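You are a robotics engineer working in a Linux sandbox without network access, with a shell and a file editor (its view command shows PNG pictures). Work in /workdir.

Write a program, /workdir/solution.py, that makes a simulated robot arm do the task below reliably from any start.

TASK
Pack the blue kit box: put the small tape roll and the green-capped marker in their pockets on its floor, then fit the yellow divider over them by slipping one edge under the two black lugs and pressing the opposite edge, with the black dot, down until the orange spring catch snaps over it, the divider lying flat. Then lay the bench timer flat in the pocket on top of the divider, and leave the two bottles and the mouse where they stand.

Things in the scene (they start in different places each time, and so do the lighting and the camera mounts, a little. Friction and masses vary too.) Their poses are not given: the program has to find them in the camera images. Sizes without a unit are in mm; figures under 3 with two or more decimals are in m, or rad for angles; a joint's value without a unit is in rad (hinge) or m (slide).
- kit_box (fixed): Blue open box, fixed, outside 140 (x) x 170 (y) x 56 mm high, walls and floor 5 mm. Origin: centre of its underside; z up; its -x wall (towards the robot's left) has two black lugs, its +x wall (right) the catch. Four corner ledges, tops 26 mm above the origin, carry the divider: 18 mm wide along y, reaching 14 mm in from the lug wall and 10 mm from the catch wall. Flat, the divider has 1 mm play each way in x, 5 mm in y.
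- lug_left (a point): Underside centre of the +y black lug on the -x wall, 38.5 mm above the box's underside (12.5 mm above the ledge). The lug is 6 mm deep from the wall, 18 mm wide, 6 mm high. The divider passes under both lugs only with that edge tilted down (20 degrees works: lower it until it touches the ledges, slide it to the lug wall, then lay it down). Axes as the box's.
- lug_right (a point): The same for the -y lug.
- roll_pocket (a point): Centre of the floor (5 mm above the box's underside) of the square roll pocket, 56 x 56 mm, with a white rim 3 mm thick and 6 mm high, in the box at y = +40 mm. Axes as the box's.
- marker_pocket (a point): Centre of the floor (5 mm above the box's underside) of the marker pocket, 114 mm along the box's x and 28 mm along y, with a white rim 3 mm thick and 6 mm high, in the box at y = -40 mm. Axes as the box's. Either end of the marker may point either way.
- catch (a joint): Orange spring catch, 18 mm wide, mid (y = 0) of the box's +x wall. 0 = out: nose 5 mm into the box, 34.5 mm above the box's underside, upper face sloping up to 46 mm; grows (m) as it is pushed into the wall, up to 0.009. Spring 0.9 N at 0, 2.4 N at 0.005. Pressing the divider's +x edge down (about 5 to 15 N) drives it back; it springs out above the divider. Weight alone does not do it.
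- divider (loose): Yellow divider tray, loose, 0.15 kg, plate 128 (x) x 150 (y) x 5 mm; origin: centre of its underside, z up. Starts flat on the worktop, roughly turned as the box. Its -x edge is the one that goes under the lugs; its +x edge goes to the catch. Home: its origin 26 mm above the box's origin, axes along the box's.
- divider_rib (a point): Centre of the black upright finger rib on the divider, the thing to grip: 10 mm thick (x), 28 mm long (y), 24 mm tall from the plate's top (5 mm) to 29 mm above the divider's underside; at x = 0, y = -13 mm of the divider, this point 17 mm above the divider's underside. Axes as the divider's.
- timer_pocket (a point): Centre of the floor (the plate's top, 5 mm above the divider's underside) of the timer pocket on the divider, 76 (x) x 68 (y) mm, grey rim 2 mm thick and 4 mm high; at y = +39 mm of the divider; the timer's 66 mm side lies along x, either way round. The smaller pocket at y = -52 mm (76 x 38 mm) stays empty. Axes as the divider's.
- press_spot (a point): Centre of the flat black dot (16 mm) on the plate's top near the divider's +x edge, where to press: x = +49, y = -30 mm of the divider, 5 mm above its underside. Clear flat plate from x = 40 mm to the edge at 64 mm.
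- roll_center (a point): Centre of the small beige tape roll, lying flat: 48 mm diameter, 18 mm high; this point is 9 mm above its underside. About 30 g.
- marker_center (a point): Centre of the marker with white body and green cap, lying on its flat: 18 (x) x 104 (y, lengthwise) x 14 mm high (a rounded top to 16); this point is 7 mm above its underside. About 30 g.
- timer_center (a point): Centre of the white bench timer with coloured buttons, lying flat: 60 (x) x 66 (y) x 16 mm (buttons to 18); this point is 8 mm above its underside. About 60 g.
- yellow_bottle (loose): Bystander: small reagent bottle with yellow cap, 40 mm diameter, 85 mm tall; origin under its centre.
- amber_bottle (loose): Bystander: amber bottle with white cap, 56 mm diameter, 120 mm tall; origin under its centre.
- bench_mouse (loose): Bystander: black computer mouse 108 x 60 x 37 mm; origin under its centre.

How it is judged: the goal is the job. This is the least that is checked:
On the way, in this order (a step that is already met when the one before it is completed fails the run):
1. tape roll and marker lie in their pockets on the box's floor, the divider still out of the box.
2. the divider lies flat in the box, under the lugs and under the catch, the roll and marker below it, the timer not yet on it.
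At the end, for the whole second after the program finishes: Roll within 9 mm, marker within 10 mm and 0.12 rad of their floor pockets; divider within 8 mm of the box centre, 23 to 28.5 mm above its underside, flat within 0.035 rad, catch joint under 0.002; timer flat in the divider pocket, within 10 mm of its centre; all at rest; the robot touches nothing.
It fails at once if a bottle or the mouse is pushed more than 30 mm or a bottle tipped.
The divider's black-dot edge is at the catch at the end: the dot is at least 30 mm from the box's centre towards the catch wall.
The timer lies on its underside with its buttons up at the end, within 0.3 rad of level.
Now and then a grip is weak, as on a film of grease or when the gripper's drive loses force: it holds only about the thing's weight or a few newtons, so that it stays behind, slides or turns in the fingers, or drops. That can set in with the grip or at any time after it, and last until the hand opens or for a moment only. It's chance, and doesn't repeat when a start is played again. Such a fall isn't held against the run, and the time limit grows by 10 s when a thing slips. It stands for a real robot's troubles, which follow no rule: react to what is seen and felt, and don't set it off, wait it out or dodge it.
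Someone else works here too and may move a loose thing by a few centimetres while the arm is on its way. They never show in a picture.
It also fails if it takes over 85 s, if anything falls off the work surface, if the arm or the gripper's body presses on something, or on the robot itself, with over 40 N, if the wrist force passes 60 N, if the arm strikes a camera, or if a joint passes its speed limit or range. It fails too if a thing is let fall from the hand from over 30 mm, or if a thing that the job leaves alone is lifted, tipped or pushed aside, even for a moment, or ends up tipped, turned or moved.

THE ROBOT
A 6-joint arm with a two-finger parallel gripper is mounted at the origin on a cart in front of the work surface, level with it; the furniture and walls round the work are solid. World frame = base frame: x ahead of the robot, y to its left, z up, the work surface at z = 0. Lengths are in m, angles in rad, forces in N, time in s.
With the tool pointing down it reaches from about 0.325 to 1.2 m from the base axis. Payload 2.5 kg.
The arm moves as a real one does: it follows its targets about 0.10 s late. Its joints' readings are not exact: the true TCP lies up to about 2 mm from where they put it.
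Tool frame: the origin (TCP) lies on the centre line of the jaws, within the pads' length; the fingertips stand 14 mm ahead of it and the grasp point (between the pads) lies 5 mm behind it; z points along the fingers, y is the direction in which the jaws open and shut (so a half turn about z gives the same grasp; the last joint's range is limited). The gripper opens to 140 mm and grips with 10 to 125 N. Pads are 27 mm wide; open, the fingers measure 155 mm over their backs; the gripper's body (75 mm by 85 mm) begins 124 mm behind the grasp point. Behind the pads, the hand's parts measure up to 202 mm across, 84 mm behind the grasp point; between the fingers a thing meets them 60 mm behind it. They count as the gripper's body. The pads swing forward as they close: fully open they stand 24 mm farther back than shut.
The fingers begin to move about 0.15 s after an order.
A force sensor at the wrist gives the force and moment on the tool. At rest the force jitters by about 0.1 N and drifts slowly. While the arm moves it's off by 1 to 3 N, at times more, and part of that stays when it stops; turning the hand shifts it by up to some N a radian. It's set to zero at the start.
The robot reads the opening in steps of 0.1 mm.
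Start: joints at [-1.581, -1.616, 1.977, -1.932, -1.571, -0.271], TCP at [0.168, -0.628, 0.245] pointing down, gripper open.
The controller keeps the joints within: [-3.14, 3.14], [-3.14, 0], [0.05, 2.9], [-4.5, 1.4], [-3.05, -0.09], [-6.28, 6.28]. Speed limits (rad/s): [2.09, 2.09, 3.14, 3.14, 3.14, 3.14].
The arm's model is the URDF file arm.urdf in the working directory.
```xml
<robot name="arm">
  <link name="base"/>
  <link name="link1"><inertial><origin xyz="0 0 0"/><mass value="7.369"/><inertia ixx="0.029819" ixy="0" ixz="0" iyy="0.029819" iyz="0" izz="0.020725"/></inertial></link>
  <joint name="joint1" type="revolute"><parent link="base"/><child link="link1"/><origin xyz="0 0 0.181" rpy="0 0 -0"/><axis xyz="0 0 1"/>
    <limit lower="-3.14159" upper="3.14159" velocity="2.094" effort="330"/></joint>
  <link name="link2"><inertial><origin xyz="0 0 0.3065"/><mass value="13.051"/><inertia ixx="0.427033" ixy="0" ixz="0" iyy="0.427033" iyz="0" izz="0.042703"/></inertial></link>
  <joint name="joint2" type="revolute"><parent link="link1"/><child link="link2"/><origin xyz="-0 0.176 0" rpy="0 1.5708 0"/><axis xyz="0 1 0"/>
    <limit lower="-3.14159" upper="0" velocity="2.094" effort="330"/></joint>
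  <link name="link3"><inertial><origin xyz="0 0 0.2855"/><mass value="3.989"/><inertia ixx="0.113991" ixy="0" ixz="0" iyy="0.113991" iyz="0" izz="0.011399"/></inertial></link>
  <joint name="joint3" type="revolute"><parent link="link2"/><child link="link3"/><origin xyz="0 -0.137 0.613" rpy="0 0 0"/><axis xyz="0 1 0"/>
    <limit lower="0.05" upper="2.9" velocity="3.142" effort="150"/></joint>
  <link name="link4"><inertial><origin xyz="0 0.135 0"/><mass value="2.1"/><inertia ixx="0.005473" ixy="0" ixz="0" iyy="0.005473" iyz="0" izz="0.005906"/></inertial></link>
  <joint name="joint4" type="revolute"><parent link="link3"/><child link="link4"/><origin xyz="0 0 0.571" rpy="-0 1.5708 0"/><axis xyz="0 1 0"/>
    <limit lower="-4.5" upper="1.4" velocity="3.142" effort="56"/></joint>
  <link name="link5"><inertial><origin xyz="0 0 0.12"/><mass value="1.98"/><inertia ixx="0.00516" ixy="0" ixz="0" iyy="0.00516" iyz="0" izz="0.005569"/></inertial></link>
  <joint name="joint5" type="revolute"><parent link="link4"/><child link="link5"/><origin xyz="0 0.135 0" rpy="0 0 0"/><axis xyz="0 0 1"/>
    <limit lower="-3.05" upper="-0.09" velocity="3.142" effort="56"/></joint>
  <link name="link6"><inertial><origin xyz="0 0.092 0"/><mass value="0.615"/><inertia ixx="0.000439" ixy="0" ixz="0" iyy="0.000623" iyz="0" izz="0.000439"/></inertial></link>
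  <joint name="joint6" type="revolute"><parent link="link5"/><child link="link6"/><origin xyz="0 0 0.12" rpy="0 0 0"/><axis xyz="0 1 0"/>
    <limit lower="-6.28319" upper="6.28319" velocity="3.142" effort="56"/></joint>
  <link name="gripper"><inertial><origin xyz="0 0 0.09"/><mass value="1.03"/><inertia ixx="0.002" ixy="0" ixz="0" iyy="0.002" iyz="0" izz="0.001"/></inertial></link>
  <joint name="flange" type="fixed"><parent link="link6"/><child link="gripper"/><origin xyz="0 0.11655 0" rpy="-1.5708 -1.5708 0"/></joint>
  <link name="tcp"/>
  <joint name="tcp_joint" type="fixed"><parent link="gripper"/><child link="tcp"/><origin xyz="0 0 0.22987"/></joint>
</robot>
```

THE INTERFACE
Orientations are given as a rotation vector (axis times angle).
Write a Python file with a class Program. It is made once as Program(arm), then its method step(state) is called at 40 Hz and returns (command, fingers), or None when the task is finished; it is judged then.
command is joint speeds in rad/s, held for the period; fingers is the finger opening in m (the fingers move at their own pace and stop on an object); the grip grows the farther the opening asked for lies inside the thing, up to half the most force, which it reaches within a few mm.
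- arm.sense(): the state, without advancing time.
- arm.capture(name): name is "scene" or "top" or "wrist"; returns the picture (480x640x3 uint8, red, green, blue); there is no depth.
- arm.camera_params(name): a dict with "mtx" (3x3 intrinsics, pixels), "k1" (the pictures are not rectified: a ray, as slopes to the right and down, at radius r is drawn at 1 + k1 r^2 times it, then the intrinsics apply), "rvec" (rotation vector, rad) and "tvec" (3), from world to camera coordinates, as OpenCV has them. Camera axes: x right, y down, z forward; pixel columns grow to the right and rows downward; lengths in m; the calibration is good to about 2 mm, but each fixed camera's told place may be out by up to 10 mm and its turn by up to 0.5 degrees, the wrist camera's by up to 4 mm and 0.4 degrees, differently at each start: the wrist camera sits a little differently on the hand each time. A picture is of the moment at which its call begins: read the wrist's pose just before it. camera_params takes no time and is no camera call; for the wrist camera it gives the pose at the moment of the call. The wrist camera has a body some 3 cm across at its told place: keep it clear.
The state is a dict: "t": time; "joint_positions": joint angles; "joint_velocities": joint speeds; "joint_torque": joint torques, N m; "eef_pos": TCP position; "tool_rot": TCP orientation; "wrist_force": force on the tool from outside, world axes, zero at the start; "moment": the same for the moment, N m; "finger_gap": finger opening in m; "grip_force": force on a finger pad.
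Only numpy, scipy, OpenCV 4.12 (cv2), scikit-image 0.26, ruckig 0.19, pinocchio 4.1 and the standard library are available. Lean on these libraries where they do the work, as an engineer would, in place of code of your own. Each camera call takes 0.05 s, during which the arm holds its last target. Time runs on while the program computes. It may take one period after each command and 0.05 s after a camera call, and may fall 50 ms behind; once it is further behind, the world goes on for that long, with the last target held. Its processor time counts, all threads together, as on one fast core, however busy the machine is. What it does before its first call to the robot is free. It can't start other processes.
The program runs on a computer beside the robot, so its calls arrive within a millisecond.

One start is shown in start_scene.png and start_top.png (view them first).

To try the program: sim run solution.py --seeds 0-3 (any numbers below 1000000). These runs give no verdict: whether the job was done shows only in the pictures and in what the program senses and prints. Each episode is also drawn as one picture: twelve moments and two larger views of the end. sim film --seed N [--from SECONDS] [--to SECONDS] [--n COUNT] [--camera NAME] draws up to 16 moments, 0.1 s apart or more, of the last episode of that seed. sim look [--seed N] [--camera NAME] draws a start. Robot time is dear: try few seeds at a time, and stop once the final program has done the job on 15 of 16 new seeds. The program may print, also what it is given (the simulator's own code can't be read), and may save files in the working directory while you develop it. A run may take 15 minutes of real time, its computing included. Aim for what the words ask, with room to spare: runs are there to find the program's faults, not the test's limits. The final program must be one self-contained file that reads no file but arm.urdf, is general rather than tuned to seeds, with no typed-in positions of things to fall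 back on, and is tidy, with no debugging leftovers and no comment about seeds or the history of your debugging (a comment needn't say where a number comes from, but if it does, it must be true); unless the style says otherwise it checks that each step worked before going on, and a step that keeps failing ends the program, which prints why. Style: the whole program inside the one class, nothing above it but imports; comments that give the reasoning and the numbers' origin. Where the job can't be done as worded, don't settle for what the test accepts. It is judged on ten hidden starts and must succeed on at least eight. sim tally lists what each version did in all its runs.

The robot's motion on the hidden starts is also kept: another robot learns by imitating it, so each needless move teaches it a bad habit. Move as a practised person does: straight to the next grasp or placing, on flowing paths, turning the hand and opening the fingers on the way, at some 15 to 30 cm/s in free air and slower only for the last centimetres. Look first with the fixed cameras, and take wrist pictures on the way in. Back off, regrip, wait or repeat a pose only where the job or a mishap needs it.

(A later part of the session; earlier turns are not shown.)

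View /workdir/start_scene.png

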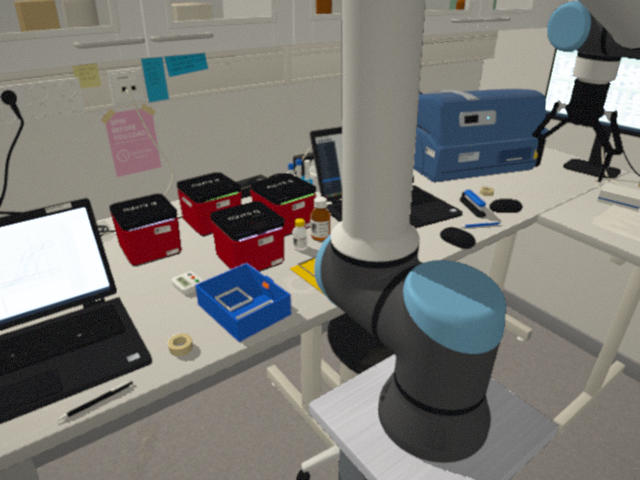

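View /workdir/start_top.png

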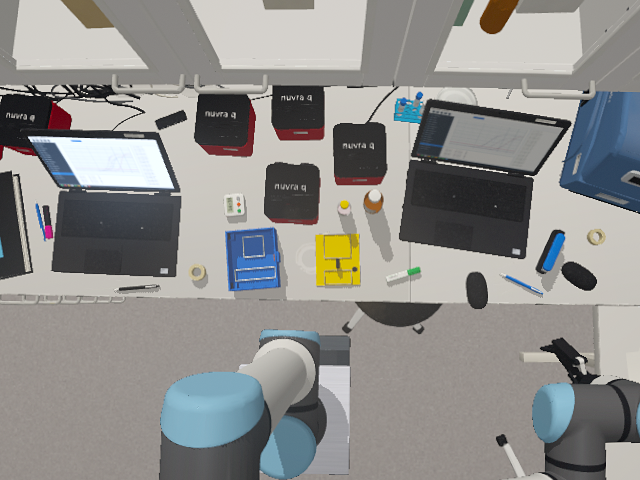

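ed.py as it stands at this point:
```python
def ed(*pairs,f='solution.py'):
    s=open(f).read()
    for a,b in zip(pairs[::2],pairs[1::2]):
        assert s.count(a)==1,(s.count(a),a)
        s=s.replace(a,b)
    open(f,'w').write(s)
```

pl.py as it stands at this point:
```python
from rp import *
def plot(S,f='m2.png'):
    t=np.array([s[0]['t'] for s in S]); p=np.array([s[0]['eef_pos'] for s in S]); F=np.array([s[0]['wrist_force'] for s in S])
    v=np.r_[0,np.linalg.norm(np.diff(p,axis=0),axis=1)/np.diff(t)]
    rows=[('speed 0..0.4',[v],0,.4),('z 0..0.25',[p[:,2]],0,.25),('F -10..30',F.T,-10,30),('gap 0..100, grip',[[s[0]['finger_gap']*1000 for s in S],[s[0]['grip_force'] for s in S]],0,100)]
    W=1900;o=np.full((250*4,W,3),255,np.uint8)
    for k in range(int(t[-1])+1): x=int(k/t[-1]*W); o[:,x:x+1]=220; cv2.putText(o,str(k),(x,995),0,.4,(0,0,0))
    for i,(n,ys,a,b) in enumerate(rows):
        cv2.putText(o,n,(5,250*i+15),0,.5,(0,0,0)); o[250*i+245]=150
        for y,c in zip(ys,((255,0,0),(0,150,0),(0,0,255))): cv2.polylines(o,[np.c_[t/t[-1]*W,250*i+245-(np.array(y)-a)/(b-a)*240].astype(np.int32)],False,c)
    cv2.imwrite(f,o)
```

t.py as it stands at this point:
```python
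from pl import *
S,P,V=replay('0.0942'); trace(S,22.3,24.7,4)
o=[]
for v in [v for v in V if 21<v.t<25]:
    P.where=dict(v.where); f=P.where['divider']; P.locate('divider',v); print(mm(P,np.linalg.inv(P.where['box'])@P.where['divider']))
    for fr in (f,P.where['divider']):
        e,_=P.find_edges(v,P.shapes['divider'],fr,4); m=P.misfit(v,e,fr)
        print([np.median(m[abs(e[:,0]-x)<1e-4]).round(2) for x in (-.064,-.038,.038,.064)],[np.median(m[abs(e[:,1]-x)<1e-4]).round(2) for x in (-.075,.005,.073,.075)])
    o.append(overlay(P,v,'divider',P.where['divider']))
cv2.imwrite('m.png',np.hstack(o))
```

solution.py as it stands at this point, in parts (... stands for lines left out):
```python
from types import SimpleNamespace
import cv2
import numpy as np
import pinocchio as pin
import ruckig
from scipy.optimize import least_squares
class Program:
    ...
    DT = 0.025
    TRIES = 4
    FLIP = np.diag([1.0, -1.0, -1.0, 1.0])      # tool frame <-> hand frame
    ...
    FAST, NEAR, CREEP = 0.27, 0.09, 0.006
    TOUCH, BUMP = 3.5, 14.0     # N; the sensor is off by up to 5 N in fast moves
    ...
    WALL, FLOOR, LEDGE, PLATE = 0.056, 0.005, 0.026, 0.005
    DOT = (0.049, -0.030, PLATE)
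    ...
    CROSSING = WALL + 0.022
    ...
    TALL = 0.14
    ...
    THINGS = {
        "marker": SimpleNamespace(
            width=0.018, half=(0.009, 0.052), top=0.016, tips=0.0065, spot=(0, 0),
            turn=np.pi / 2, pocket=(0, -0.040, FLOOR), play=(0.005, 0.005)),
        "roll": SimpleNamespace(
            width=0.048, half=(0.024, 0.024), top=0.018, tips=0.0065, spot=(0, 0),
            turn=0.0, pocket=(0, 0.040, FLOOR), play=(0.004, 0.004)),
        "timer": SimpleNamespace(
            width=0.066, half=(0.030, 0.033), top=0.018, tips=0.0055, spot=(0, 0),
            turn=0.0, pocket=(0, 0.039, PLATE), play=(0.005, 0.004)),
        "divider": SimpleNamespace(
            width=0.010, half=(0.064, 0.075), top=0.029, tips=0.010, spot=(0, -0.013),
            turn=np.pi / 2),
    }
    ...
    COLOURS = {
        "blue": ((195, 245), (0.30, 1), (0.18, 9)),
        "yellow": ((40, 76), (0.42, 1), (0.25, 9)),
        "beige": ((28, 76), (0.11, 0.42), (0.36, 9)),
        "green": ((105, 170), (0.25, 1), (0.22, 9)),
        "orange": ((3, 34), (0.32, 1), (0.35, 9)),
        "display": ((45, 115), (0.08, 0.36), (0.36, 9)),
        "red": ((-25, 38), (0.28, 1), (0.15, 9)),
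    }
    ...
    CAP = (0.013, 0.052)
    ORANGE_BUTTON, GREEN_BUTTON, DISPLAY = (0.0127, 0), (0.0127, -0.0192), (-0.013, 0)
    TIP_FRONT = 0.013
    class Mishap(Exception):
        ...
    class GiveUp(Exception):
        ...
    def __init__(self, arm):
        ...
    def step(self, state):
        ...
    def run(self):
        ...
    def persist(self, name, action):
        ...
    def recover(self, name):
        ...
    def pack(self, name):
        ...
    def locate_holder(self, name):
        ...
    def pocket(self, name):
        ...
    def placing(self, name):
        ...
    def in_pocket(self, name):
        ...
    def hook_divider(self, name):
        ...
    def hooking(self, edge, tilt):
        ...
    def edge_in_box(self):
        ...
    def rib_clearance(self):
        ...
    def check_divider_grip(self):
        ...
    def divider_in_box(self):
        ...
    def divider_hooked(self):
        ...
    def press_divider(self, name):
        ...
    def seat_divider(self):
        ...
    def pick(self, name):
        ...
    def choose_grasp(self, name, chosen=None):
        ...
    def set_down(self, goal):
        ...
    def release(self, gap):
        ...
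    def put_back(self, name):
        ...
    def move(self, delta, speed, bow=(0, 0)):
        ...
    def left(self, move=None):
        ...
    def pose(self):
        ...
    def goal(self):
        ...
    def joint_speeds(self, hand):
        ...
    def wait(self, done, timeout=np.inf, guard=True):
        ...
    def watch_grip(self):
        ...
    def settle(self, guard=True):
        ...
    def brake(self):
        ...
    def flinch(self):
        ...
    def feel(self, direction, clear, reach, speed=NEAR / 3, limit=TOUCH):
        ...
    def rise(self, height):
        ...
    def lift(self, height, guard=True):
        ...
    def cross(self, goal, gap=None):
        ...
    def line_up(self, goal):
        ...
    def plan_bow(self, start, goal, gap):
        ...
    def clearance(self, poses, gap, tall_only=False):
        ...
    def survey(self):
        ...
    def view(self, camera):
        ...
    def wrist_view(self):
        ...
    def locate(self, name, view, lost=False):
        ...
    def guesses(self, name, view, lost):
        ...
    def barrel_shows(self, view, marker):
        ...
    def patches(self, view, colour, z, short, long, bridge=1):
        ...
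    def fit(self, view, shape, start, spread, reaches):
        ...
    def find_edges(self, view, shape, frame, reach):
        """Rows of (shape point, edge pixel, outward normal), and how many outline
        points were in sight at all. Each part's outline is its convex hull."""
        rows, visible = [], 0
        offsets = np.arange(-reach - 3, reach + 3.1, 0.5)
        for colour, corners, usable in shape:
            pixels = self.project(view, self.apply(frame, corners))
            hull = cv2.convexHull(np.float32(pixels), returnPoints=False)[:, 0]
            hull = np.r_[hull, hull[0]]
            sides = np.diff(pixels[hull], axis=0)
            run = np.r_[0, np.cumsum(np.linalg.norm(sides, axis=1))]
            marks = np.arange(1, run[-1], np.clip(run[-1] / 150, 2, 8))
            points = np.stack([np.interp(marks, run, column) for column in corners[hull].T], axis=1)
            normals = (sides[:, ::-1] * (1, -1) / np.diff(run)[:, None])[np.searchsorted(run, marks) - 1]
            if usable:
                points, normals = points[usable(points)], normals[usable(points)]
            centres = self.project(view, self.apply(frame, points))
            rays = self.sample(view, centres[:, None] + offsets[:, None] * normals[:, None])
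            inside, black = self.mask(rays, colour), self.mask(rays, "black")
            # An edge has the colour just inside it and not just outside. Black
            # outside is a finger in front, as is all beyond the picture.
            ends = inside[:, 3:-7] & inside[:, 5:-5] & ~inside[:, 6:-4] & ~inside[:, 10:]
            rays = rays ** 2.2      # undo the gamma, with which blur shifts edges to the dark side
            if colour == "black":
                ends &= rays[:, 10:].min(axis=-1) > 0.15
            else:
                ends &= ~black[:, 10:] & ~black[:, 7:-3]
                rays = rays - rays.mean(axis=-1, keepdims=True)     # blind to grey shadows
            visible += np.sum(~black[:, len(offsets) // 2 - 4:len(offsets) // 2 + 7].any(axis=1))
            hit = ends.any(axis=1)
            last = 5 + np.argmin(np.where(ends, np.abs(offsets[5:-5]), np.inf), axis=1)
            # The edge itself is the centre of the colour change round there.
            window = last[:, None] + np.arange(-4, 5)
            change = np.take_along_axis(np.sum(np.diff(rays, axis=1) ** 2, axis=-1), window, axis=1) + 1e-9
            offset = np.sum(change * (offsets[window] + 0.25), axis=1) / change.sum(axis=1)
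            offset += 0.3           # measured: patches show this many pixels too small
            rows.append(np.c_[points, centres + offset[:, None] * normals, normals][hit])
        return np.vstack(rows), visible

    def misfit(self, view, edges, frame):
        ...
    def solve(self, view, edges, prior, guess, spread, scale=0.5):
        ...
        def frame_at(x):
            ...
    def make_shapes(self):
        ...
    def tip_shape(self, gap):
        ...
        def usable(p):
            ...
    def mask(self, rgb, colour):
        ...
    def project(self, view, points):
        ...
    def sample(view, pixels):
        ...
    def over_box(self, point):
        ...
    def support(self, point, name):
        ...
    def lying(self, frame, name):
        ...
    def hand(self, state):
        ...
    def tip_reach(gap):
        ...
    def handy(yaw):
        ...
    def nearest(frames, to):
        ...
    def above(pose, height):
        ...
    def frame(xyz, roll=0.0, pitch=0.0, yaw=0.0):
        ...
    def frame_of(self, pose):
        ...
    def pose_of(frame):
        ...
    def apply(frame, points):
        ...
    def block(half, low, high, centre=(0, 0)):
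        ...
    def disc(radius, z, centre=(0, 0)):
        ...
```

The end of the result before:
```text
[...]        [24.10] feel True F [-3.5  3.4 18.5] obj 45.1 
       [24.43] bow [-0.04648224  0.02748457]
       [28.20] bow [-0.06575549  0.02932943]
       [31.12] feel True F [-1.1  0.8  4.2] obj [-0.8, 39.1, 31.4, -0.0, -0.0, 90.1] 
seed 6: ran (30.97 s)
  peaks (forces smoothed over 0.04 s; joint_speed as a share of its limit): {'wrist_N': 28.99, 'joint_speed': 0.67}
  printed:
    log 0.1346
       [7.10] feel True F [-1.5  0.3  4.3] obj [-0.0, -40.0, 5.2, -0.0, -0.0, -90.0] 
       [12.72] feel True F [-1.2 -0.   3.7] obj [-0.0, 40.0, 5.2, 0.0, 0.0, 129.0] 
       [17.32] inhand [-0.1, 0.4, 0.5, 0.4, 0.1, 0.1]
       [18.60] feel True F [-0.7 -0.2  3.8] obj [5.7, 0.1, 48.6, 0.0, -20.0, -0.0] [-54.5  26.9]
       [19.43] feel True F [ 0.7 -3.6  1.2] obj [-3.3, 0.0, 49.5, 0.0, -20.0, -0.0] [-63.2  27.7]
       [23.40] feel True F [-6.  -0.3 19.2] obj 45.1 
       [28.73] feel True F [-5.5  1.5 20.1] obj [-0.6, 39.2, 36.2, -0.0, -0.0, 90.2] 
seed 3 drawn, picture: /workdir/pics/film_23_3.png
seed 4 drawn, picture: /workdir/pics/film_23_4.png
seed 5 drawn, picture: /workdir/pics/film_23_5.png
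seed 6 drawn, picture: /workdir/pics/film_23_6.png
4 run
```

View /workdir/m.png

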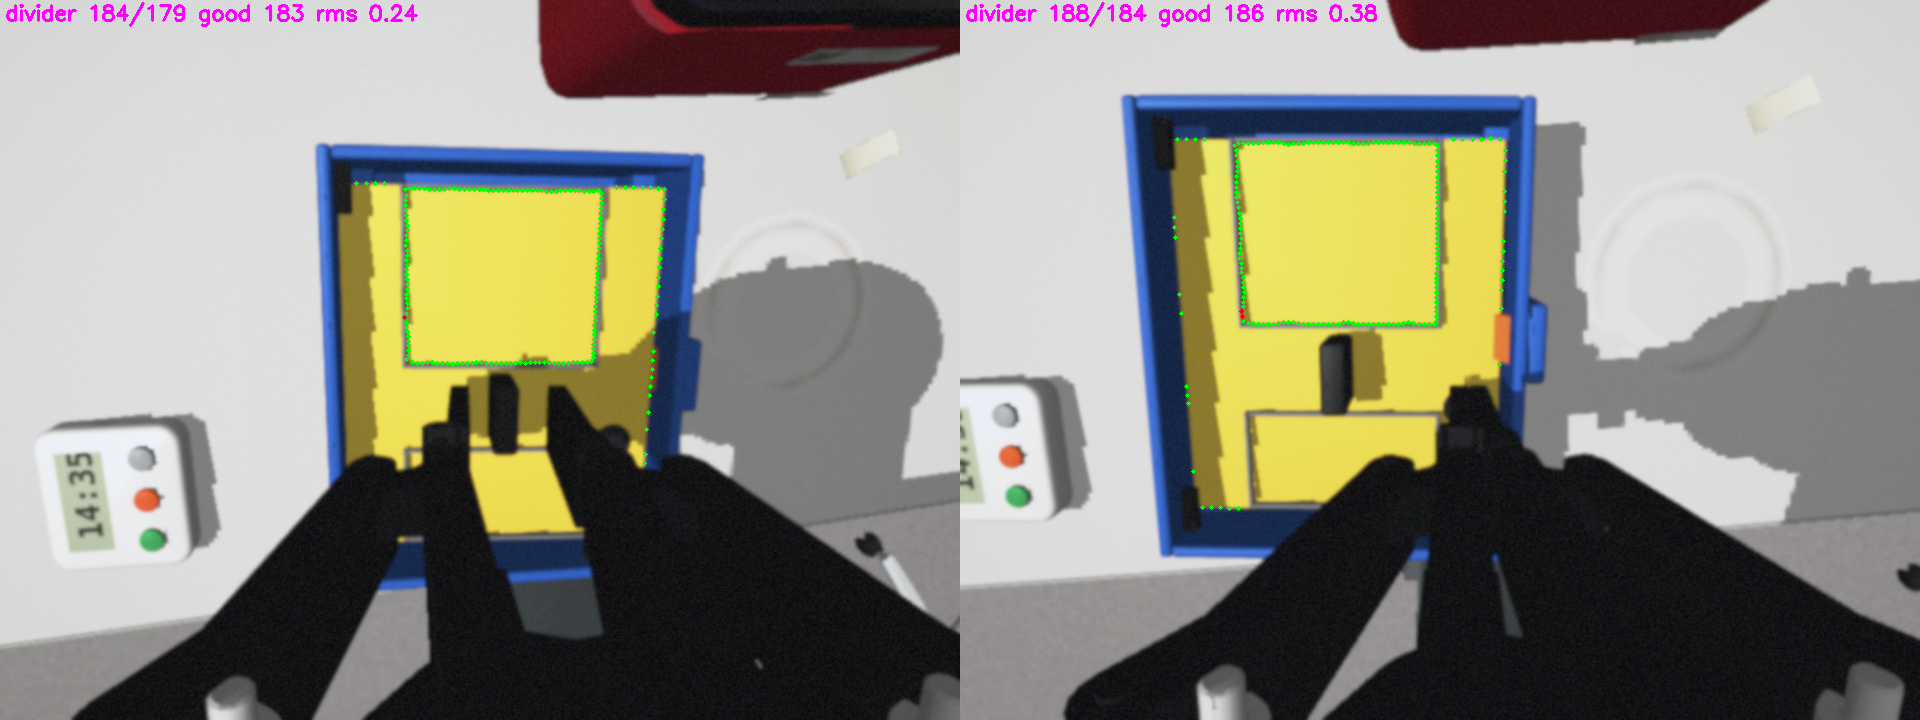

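```bash
cd /workdir; python3 - <<'E'
from ed import ed
ed('ends &= ~black[:, 10:] & ~black[:, 7:-3]','ends &= ~black[:, 10:]',
'''            visible += np.sum(~black[:, len(offsets) // 2 - 4:len(offsets) // 2 + 7].any(axis=1))''','''            visible += np.sum(~black[:, np.isin(offsets, (-2, 3))].any(axis=1))''')
E
cat > t.py <<'E'
from pl import *
S,P,V=replay('0.1082'); A=[v for v in V if 8<v.t<11.5]+V[-2:]; print([v.t for v in V])
S,P,V=replay('0.1346'); trace(S,28.5,29.1); 
for v in V[-4:]:
    P.where=dict(v.where); print(v.t,[(n,P.locate(n,v),mm(P,np.linalg.inv(P.where['box'])@P.where[n])) for n in ('divider','timer')])
sheet(A+V[-4:],cols=3,sc=1)
E
python3 t.py
```

View /workdir/m.png

```text
[1.825, 2.35, 2.525, 4.775, 6.825, 8.5, 9.15, 9.75, 10.225, 13.4, 15.425, 16.5, 16.925, 19.45, 22.95, 25.725, 27.775, 28.325, 33.525]
28.500 cmd [495.7 111.8  55.    0.    0.   -1.4] pos [495.4 111.8  58.1] F [-5.1 -0.9 -0.8] dF [-1.1  0.3 -0.4] fing 63.0 gap 64.1 grip 31.0 timer
28.525 cmd [495.7 111.8  54.2   0.    0.   -1.4] pos [495.4 111.8  57.3] F [-5.3 -1.  -0.3] dF [-1.2  0.2  0. ] fing 63.0 gap 64.1 grip 31.0 timer
28.550 cmd [495.7 111.8  53.5   0.    0.   -1.4] pos [495.5 111.8  56.5] F [-5.1 -1.  -0.8] dF [-0.9  0.2 -0.4] fing 63.0 gap 64.1 grip 31.0 timer
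28.575 cmd [495.7 111.8  52.7   0.    0.   -1.4] pos [495.5 111.8  55.9] F [-4.9 -1.2 -0.3] dF [-0.7 -0.1  0.2] fing 63.0 gap 64.1 grip 31.0 timer
28.600 cmd [495.7 111.8  52.    0.    0.   -1.4] pos [495.6 111.8  55.2] F [-4.7 -1.5 -0.5] dF [-0.4 -0.4 -0.1] fing 63.0 gap 64.1 grip 31.0 timer
28.625 cmd [495.7 111.8  51.2   0.    0.   -1.4] pos [495.6 111.8  54.5] F [-4.8 -1.6 -1. ] dF [-0.4 -0.4 -0.6] fing 63.0 gap 64.1 grip 31.0 timer
28.650 cmd [495.7 111.8  50.5   0.    0.   -1.4] pos [495.6 111.8  53.8] F [-5.5 -1.1 -0.8] dF [-1.1  0.1 -0.3] fing 63.0 gap 64.1 grip 31.0 timer
28.675 cmd [495.7 111.8  49.8   0.    0.   -1.4] pos [495.6 111.8  53.1] F [-5.  -1.3 -1. ] dF [-0.5 -0.1 -0.5] fing 63.0 gap 64.1 grip 31.0 timer
28.700 cmd [495.7 111.8  49.4   0.    0.   -1.4] pos [495.7 111.8  52.4] F [-4.4 -0.7  3.9] dF [0.1 0.6 4.5] fing 63.0 gap 64.1 grip 31.5 timer
28.725 cmd [495.8 111.8  52.   -0.   -0.   -1.4] pos [495.9 111.8  51.8] F [-10.1   0.4  20.4] dF [-5.5  1.5 20.1] fing 76.0 gap 64.1 grip 32.8 None
28.750 cmd [495.8 111.8  52.   -0.   -0.   -1.4] pos [496.3 111.7  51.5] F [-16.5   0.4  41.6] dF [-11.4   1.4  39.3] fing 76.0 gap 64.1 grip 34.3 None
28.775 cmd [495.8 111.8  52.   -0.   -0.   -1.4] pos [496.7 111.6  51.6] F [-11.4   0.3  28.5] dF [-5.2  1.2 22.3] fing 76.0 gap 64.1 grip 33.3 None
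28.800 cmd [495.8 111.8  52.   -0.   -0.   -1.4] pos [496.7 111.6  51.9] F [-5.6 -0.4 11.6] dF [1.2 0.3 3.1] fing 76.0 gap 64.1 grip 32.0 None
28.825 cmd [495.8 111.8  52.   -0.   -0.   -1.4] pos [496.6 111.7  52. ] F [-4.5 -1.1  8. ] dF [ 2.1 -0.5 -0.8] fing 76.0 gap 64.1 grip 31.7 None
28.850 cmd [495.8 111.8  52.   -0.   -0.   -1.4] pos [496.5 111.7  52.2] F [-3.7 -1.3  5.7] dF [ 2.7 -0.6 -3.1] fing 76.0 gap 64.1 grip 31.5 None
28.875 cmd [495.8 111.8  52.   -0.   -0.   -1.4] pos [496.5 111.7  52.3] F [-3.6 -1.5  3.9] dF [ 2.5 -0.7 -4.5] fing 76.0 gap 64.1 grip 31.4 None
28.900 cmd [495.8 111.8  52.   -0.   -0.   -1.4] pos [496.4 111.7  52.3] F [-5.  -0.9  0.2] dF [ 0.9 -0.1 -7.8] fing 76.0 gap 68.1 grip 0.0 None
28.925 cmd [495.8 111.8  52.1  -0.   -0.   -1.4] pos [496.1 111.7  52.2] F [-5.4 -0.9 -0.3] dF [ 0.4  0.  -7.5] fing 76.0 gap 73.8 grip 0.0 None
28.950 cmd [495.8 111.8  52.4  -0.   -0.   -1.4] pos [496.  111.8  52.1] F [-5.3 -0.6 -0.3] dF [ 0.5  0.2 -6.7] fing 76.0 gap 75.6 grip 0.0 None
28.975 cmd [495.8 111.8  53.   -0.   -0.   -1.4] pos [495.9 111.8  52.1] F [-5.  -0.9 -0.2] dF [ 0.7 -0.1 -6. ] fing 76.0 gap 76.0 grip 0.0 None
29.000 cmd [495.8 111.8  54.   -0.   -0.   -1.4] pos [495.9 111.8  52.1] F [-5.2 -0.9 -0.4] dF [ 0.4 -0.1 -5.6] fing 76.0 gap 76.0 grip 0.0 None
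29.025 cmd [495.8 111.8  55.4  -0.   -0.   -1.4] pos [495.8 111.8  52.2] F [-5.  -0.8 -0.6] dF [ 0.6  0.  -5.2] fing 76.0 gap 76.0 grip 0.0 None
29.050 cmd [495.8 111.8  57.3  -0.   -0.   -1.4] pos [495.8 111.8  52.5] F [-5.1 -1.1 -1. ] dF [ 0.5 -0.3 -5.1] fing 76.0 gap 76.0 grip 0.0 None
29.075 cmd [495.8 111.8  59.7  -0.   -0.   -1.4] pos [495.7 111.8  53.1] F [-4.8 -0.5 -1.2] dF [ 0.7  0.3 -4.7] fing 76.0 gap 76.0 grip 0.0 None
29.100 cmd [495.8 111.8  62.4  -0.   -0.   -1.4] pos [495.7 111.8  53.9] F [-4.9 -1.  -1.8] dF [ 0.6 -0.2 -4.9] fing 76.0 gap 76.0 grip 0.0 None
23.725 [('divider', True, array([-0.5,  0. , 27.1,  0.5, -0.6,  0.2])), ('timer', True, array([-156.5,  -65.2,    0. ,    0. ,   -0. ,    5.3]))]
24.9 [('divider', True, array([-0.9,  1.2, 27.9,  0.1, -0.4,  0.1])), ('timer', True, array([-156.4,  -63.7,    0. ,    0. ,   -0. ,    5.7]))]
25.375 [('divider', True, array([ -1.4,   0.7,  42.2,  -0.4, -26.6,   0.3])), ('timer', True, array([-156.3,  -63.6,    0. ,    0. ,   -0. ,    5.8]))]
29.2 [('divider', True, array([-0.7,  0.1, 28. , -0.5,  1.1, -0. ])), ('timer', True, array([-0.7, 40.4, 33. ,  0. , -0. , 90.4]))]
```

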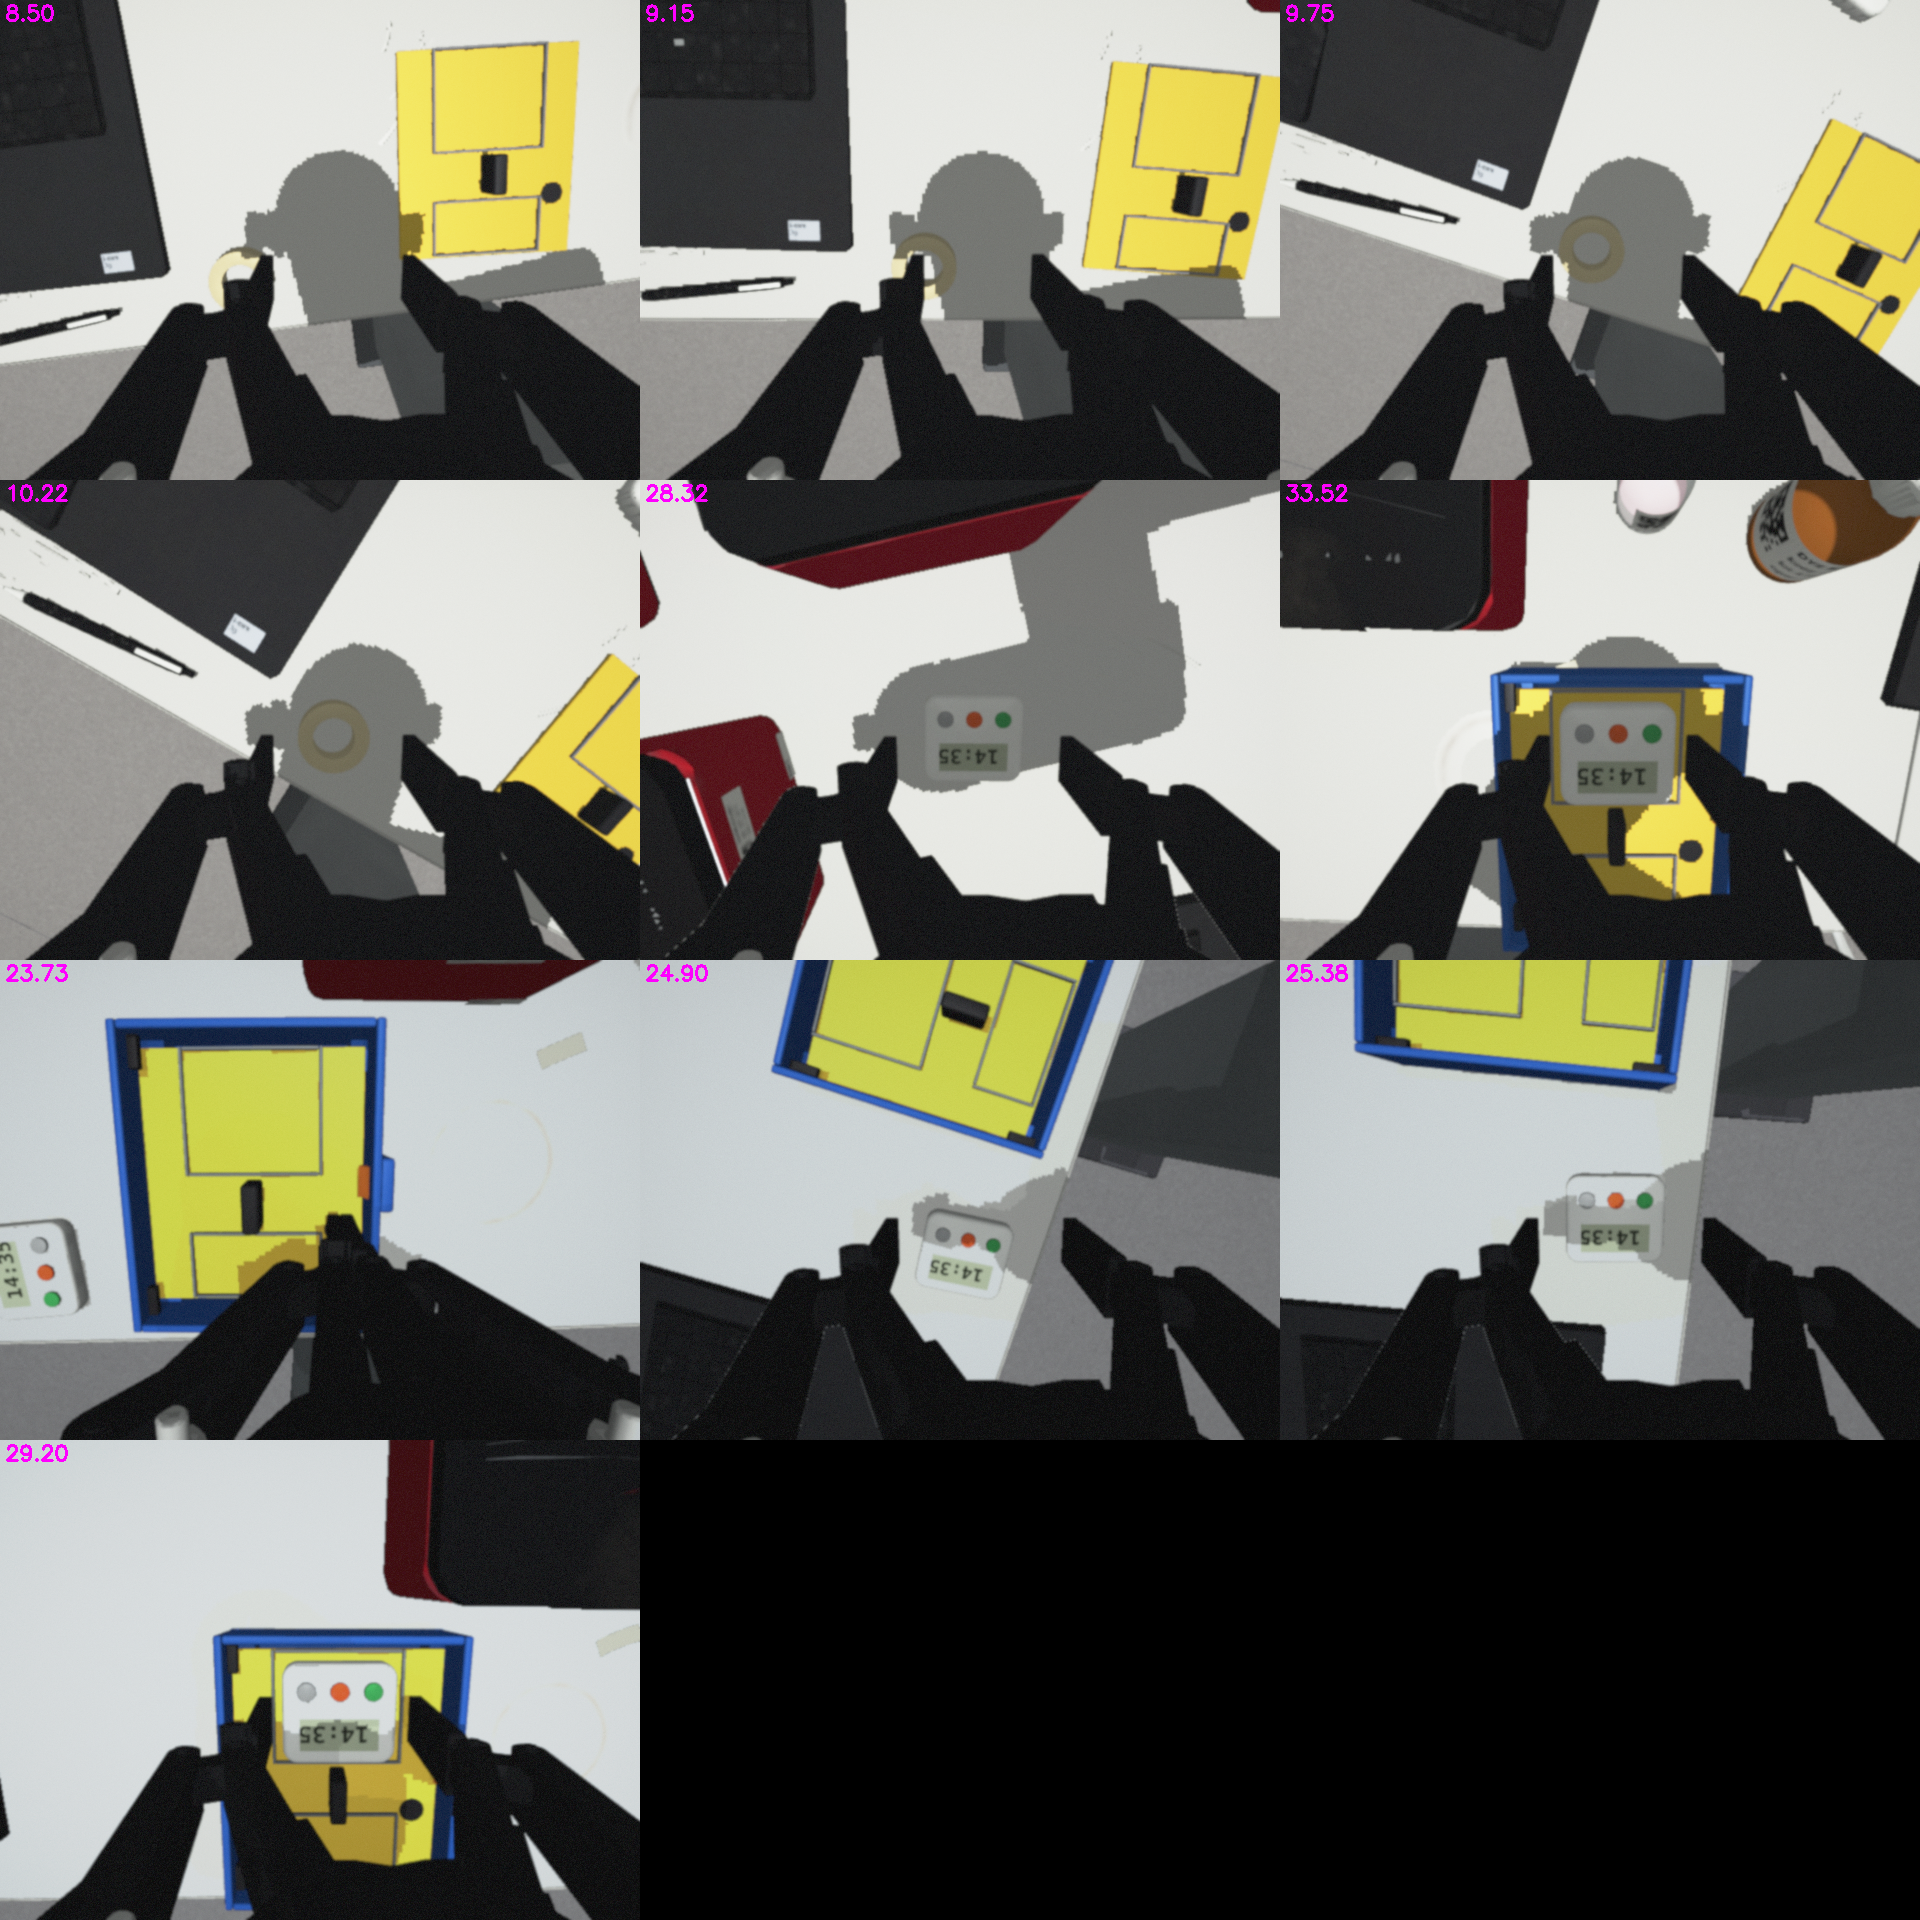

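```bash
cd /workdir; cat > t.py <<'E'
from pl import *
S,P,V=replay('0.1346'); trace(S,26.0,28.5,2)
E
python3 t.py | cut -c1-200; sim film --seed 6 --from 26.2 --to 29.2 --n 12 --camera wrist
```

```text
26.000 cmd [397.6 270.3  15.6   0.    0.  -85.9] pos [397.5 270.3  18. ] F [ 0.6 -0.7 -0.5] dF [-0.1 -0.3 -0.7] fing 90.0 gap 90.0 grip 0.0 None
26.050 cmd [397.6 270.3  15.6   0.    0.  -85.9] pos [397.4 270.3  16.5] F [ 0.3 -0.1 -0.3] dF [-0.3  0.3 -0.4] fing 63.0 gap 90.0 grip 0.0 None
26.100 cmd [397.6 270.3  15.6   0.    0.  -85.9] pos [397.4 270.3  15.8] F [ 0.2 -0.5 -0.2] dF [-0.3 -0.2 -0.3] fing 63.0 gap 90.0 grip 0.0 None
26.150 cmd [397.6 270.3  15.6   0.    0.  -85.9] pos [397.5 270.3  15.6] F [ 0.4 -0.3 -0.2] dF [-0.1  0.1 -0.2] fing 63.0 gap 90.0 grip 0.0 None
26.200 cmd [397.6 270.3  15.6   0.    0.  -85.9] pos [397.6 270.3  15.6] F [ 0.7 -0.  -0. ] dF [0.2 0.3 0. ] fing 63.0 gap 86.0 grip 0.0 None
26.250 cmd [397.6 270.3  15.6   0.    0.  -85.9] pos [397.6 270.3  15.6] F [ 0.7 -0.1 -0.1] dF [ 0.2  0.2 -0. ] fing 63.0 gap 73.9 grip 0.0 None
26.300 cmd [397.6 270.3  15.6   0.    0.  -85.9] pos [397.8 270.4  15.7] F [-2.  -0.5 14.8] dF [-2.6 -0.3 14.8] fing 63.0 gap 64.5 grip 28.0 None
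26.350 cmd [397.6 270.3  15.6   0.    0.  -85.9] pos [398.  270.4  15.9] F [-1.1 -0.6  7.9] dF [-1.2 -0.3  5.7] fing 63.0 gap 64.2 grip 34.0 None
26.400 cmd [397.6 270.3  15.6   0.    0.  -85.9] pos [398.  270.4  15.9] F [-0.9 -0.6  7.5] dF [-0.7 -0.2  4.3] fing 63.0 gap 64.2 grip 34.1 None
26.450 cmd [397.6 270.3  15.7   0.    0.  -85.9] pos [398.  270.4  15.9] F [-1.1 -0.7  7.2] dF [-0.8 -0.3  3.2] fing 63.0 gap 64.2 grip 34.1 timer
26.500 cmd [397.6 270.3  16.6   0.    0.  -85.9] pos [398.  270.4  15.9] F [-0.4 -0.3  5.7] dF [0.  0.1 1.1] fing 63.0 gap 64.2 grip 34.0 timer
26.550 cmd [397.6 270.3  19.    0.    0.  -85.9] pos [397.8 270.4  16. ] F [ 0.1 -0.3 -0.7] dF [ 0.4  0.1 -5.1] fing 63.0 gap 64.2 grip 34.0 timer
26.600 cmd [397.6 270.3  23.3   0.    0.  -85.9] pos [397.5 270.3  16.7] F [ 0.6 -0.3 -1.2] dF [ 0.7  0.  -4.6] fing 63.0 gap 64.2 grip 34.0 timer
26.650 cmd [397.6 270.3  29.6   0.    0.  -85.9] pos [397.4 270.3  18.7] F [ 0.8  0.2 -2.3] dF [ 0.8  0.5 -4.8] fing 63.0 gap 64.2 grip 34.0 timer
26.700 cmd [397.6 270.3  37.9   0.    0.  -85.9] pos [397.3 270.2  22.5] F [ 0.5  0.3 -1.3] dF [ 0.5  0.5 -2.9] fing 63.0 gap 64.2 grip 34.0 timer
26.750 cmd [397.6 270.3  47.4   0.    0.  -85.9] pos [397.2 270.2  28.1] F [ 1.1  0.5 -1.5] dF [ 0.9  0.6 -2.4] fing 63.0 gap 64.2 grip 34.0 timer
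26.800 cmd [397.6 270.3  57.4   0.    0.  -85.9] pos [397.3 270.2  35.6] F [ 0.8 -0.2 -1.1] dF [ 0.5 -0.2 -1.7] fing 63.0 gap 64.2 grip 34.0 timer
26.850 cmd [397.7 270.3  67.3   0.    0.  -85.8] pos [397.4 270.3  44.5] F [-0.2 -1.7  0.2] dF [-0.6 -1.6 -0.2] fing 63.0 gap 64.2 grip 34.0 timer
26.900 cmd [398.  269.7  76.2   0.    0.  -85.5] pos [397.5 270.3  54.2] F [ 0.9 -0.5 -1.3] dF [ 0.5 -0.1 -1.7] fing 63.0 gap 64.2 grip 34.0 timer
26.950 cmd [398.9 268.2  83.4   0.    0.  -84.7] pos [397.8 270.2  63.9] F [ 2.1 -0.  -1.9] dF [ 1.6  0.4 -1.9] fing 63.0 gap 64.2 grip 34.0 timer
27.000 cmd [400.6 265.5  88.6   0.    0.  -83.3] pos [398.2 269.7  72.9] F [ 0.4  0.8 -0.9] dF [-0.1  1.1 -0.7] fing 63.0 gap 64.2 grip 34.0 timer
27.050 cmd [403.1 261.5  91.8   0.    0.  -81.1] pos [399.2 268.4  80.5] F [1.2 1.6 0.4] dF [0.7 1.6 0.6] fing 63.0 gap 64.2 grip 34.0 timer
27.100 cmd [406.4 256.2  93.2   0.    0.  -78.3] pos [400.8 265.9  86.4] F [-0.4  2.5  0.4] dF [-0.9  2.3  0.4] fing 63.0 gap 64.2 grip 34.0 timer
27.150 cmd [410.4 249.7  93.6   0.    0.  -74.8] pos [403.  262.3  90.2] F [0.9 2.8 0.6] dF [0.3 2.3 0.6] fing 63.0 gap 64.2 grip 34.0 timer
27.200 cmd [415.2 242.   93.6   0.    0.  -70.8] pos [406.  257.4  92.4] F [-1.2 -0.4 -0.3] dF [-1.8 -1.2 -0.5] fing 63.0 gap 64.2 grip 34.0 timer
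27.250 cmd [420.3 233.7  93.6   0.    0.  -66.3] pos [409.7 251.3  93.3] F [-1.5 -0.3  1.2] dF [-1.8 -0.8  1.1] fing 63.0 gap 64.2 grip 34.0 timer
27.300 cmd [425.6 225.1  93.6   0.    0.  -61.8] pos [414.1 244.1  93.6] F [-0.7  0.5  1.2] dF [-0.7 -0.   1. ] fing 63.0 gap 64.2 grip 34.0 timer
27.350 cmd [430.9 216.6  93.6   0.    0.  -57.2] pos [419.  236.1  93.6] F [-1.7 -3.2  0.2] dF [-1.5 -3.6 -0.3] fing 63.0 gap 64.2 grip 34.0 timer
27.400 cmd [436.2 208.1  93.6   0.    0.  -52.7] pos [424.1 227.8  93.6] F [-1.8  0.8 -1.9] dF [-1.2  0.8 -2.1] fing 63.0 gap 64.2 grip 34.0 timer
27.450 cmd [441.4 199.5  93.6   0.    0.  -48.1] pos [429.3 219.3  93.6] F [-2.1  1.  -1.8] dF [-1.2  0.7 -1.5] fing 63.0 gap 64.2 grip 34.0 timer
27.500 cmd [446.7 191.   93.6   0.    0.  -43.6] pos [434.6 210.8  93.6] F [-2.4  0.7 -1.7] dF [-1.3  0.3 -1.1] fing 63.0 gap 64.2 grip 34.0 timer
27.550 cmd [452.  182.4  93.6   0.    0.  -39. ] pos [439.8 202.3  93.6] F [-2.4  0.5 -1.3] dF [-0.9 -0.  -0.6] fing 63.0 gap 64.2 grip 34.0 timer
27.600 cmd [457.3 173.9  93.6   0.    0.  -34.5] pos [445.1 193.7  93.6] F [-0.8  0.9 -1.4] dF [ 0.8  0.3 -0.5] fing 63.0 gap 64.2 grip 34.0 timer
27.650 cmd [462.6 165.3  93.6   0.    0.  -29.9] pos [450.4 185.2  93.5] F [-0.6 -0.2 -1.9] dF [ 0.9 -0.8 -0.9] fing 63.0 gap 64.2 grip 34.0 timer
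27.700 cmd [467.9 156.8  93.6   0.    0.  -25.4] pos [455.7 176.6  93.5] F [-3.   1.8 -2.1] dF [-1.7  1.3 -1.1] fing 63.0 gap 64.2 grip 34.0 timer
27.750 cmd [473.1 148.3  93.6   0.    0.  -20.8] pos [461.  168.1  93.6] F [-4.5 -1.  -0.9] dF [-2.6 -1.5  0.3] fing 63.0 gap 64.2 grip 34.0 timer
27.800 cmd [478.3 139.9  93.6   0.    0.  -16.4] pos [466.3 159.5  93.6] F [-2.4  0.4 -0.1] dF [-0.2  0.2  1. ] fing 63.0 gap 64.2 grip 34.0 timer
27.850 cmd [483.  132.3  93.6   0.    0.  -12.3] pos [471.5 151.   93.6] F [-4.7 -0.6 -0.9] dF [-2.4 -0.8  0. ] fing 63.0 gap 64.2 grip 34.0 timer
27.900 cmd [487.  125.8  93.6   0.    0.   -8.9] pos [476.6 142.8  93.6] F [-4.3 -2.3 -1.1] dF [-1.6 -2.3 -0.2] fing 63.0 gap 64.2 grip 34.0 timer
27.950 cmd [490.3 120.6  93.5   0.    0.   -6.1] pos [481.4 135.1  93.6] F [-3.4 -2.4 -0.5] dF [-0.5 -1.9  0.5] fing 63.0 gap 64.2 grip 34.0 timer
28.000 cmd [492.7 116.6  92.6   0.    0.   -4. ] pos [485.6 128.3  93.6] F [-3.3 -3.5  0.3] dF [-0.2 -2.4  1.1] fing 63.0 gap 65.1 grip 18.3 timer
28.050 cmd [494.4 113.9  90.2   0.    0.   -2.5] pos [489.1 122.7  93.4] F [-4.2 -2.4  0.4] dF [-1.2 -1.   1.2] fing 63.0 gap 65.6 grip 6.5 timer
28.100 cmd [495.3 112.4  86.    0.    0.   -1.7] pos [491.8 118.3  92.6] F [-4.   1.   0.8] dF [-0.8  2.4  1.4] fing 63.0 gap 65.7 grip 5.2 timer
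28.150 cmd [495.7 111.9  80.3   0.    0.   -1.4] pos [493.9 115.2  90.5] F [-4.6 -1.3  1.5] dF [-1.2 -0.2  1.9] fing 63.0 gap 64.4 grip 25.3 timer
28.200 cmd [495.7 111.8  74.1   0.    0.   -1.4] pos [495.1 113.3  86.8] F [-3.6 -1.5  0.8] dF [-0.1 -0.4  0.7] fing 63.0 gap 64.1 grip 31.0 timer
28.250 cmd [495.7 111.8  67.9   0.    0.   -1.4] pos [495.7 112.3  81.8] F [-4.5 -1.6 -0.4] dF [-0.9 -0.5 -0.5] fing 63.0 gap 64.1 grip 31.0 timer
28.300 cmd [495.7 111.8  62.6   0.    0.   -1.4] pos [495.8 111.9  75.9] F [-3.4 -1.5  1. ] dF [ 0.4 -0.3  0.9] fing 63.0 gap 64.1 grip 31.0 timer
28.350 cmd [495.7 111.8  59.    0.    0.   -1.4] pos [495.7 111.8  69.9] F [-2.9 -2.  -0.7] dF [ 0.8 -0.7 -0.9] fing 63.0 gap 64.1 grip 31.0 timer
28.400 cmd [495.7 111.8  57.2   0.    0.   -1.4] pos [495.7 111.8  64.6] F [-4.4 -1.2 -0.4] dF [-0.8  0.3 -0.4] fing 63.0 gap 64.1 grip 31.0 timer
28.450 cmd [495.7 111.8  56.2   0.    0.   -1.4] pos [495.5 111.8  60.6] F [-4.6 -0.2 -1.1] dF [-0.8  1.1 -1. ] fing 63.0 gap 64.1 grip 31.0 timer
28.500 cmd [495.7 111.8  55.    0.    0.   -1.4] pos [495.4 111.8  58.1] F [-5.1 -0.9 -0.8] dF [-1.1  0.3 -0.4] fing 63.0 gap 64.1 grip 31.0 timer
picture: /workdir/pics/part_0_6.png
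```

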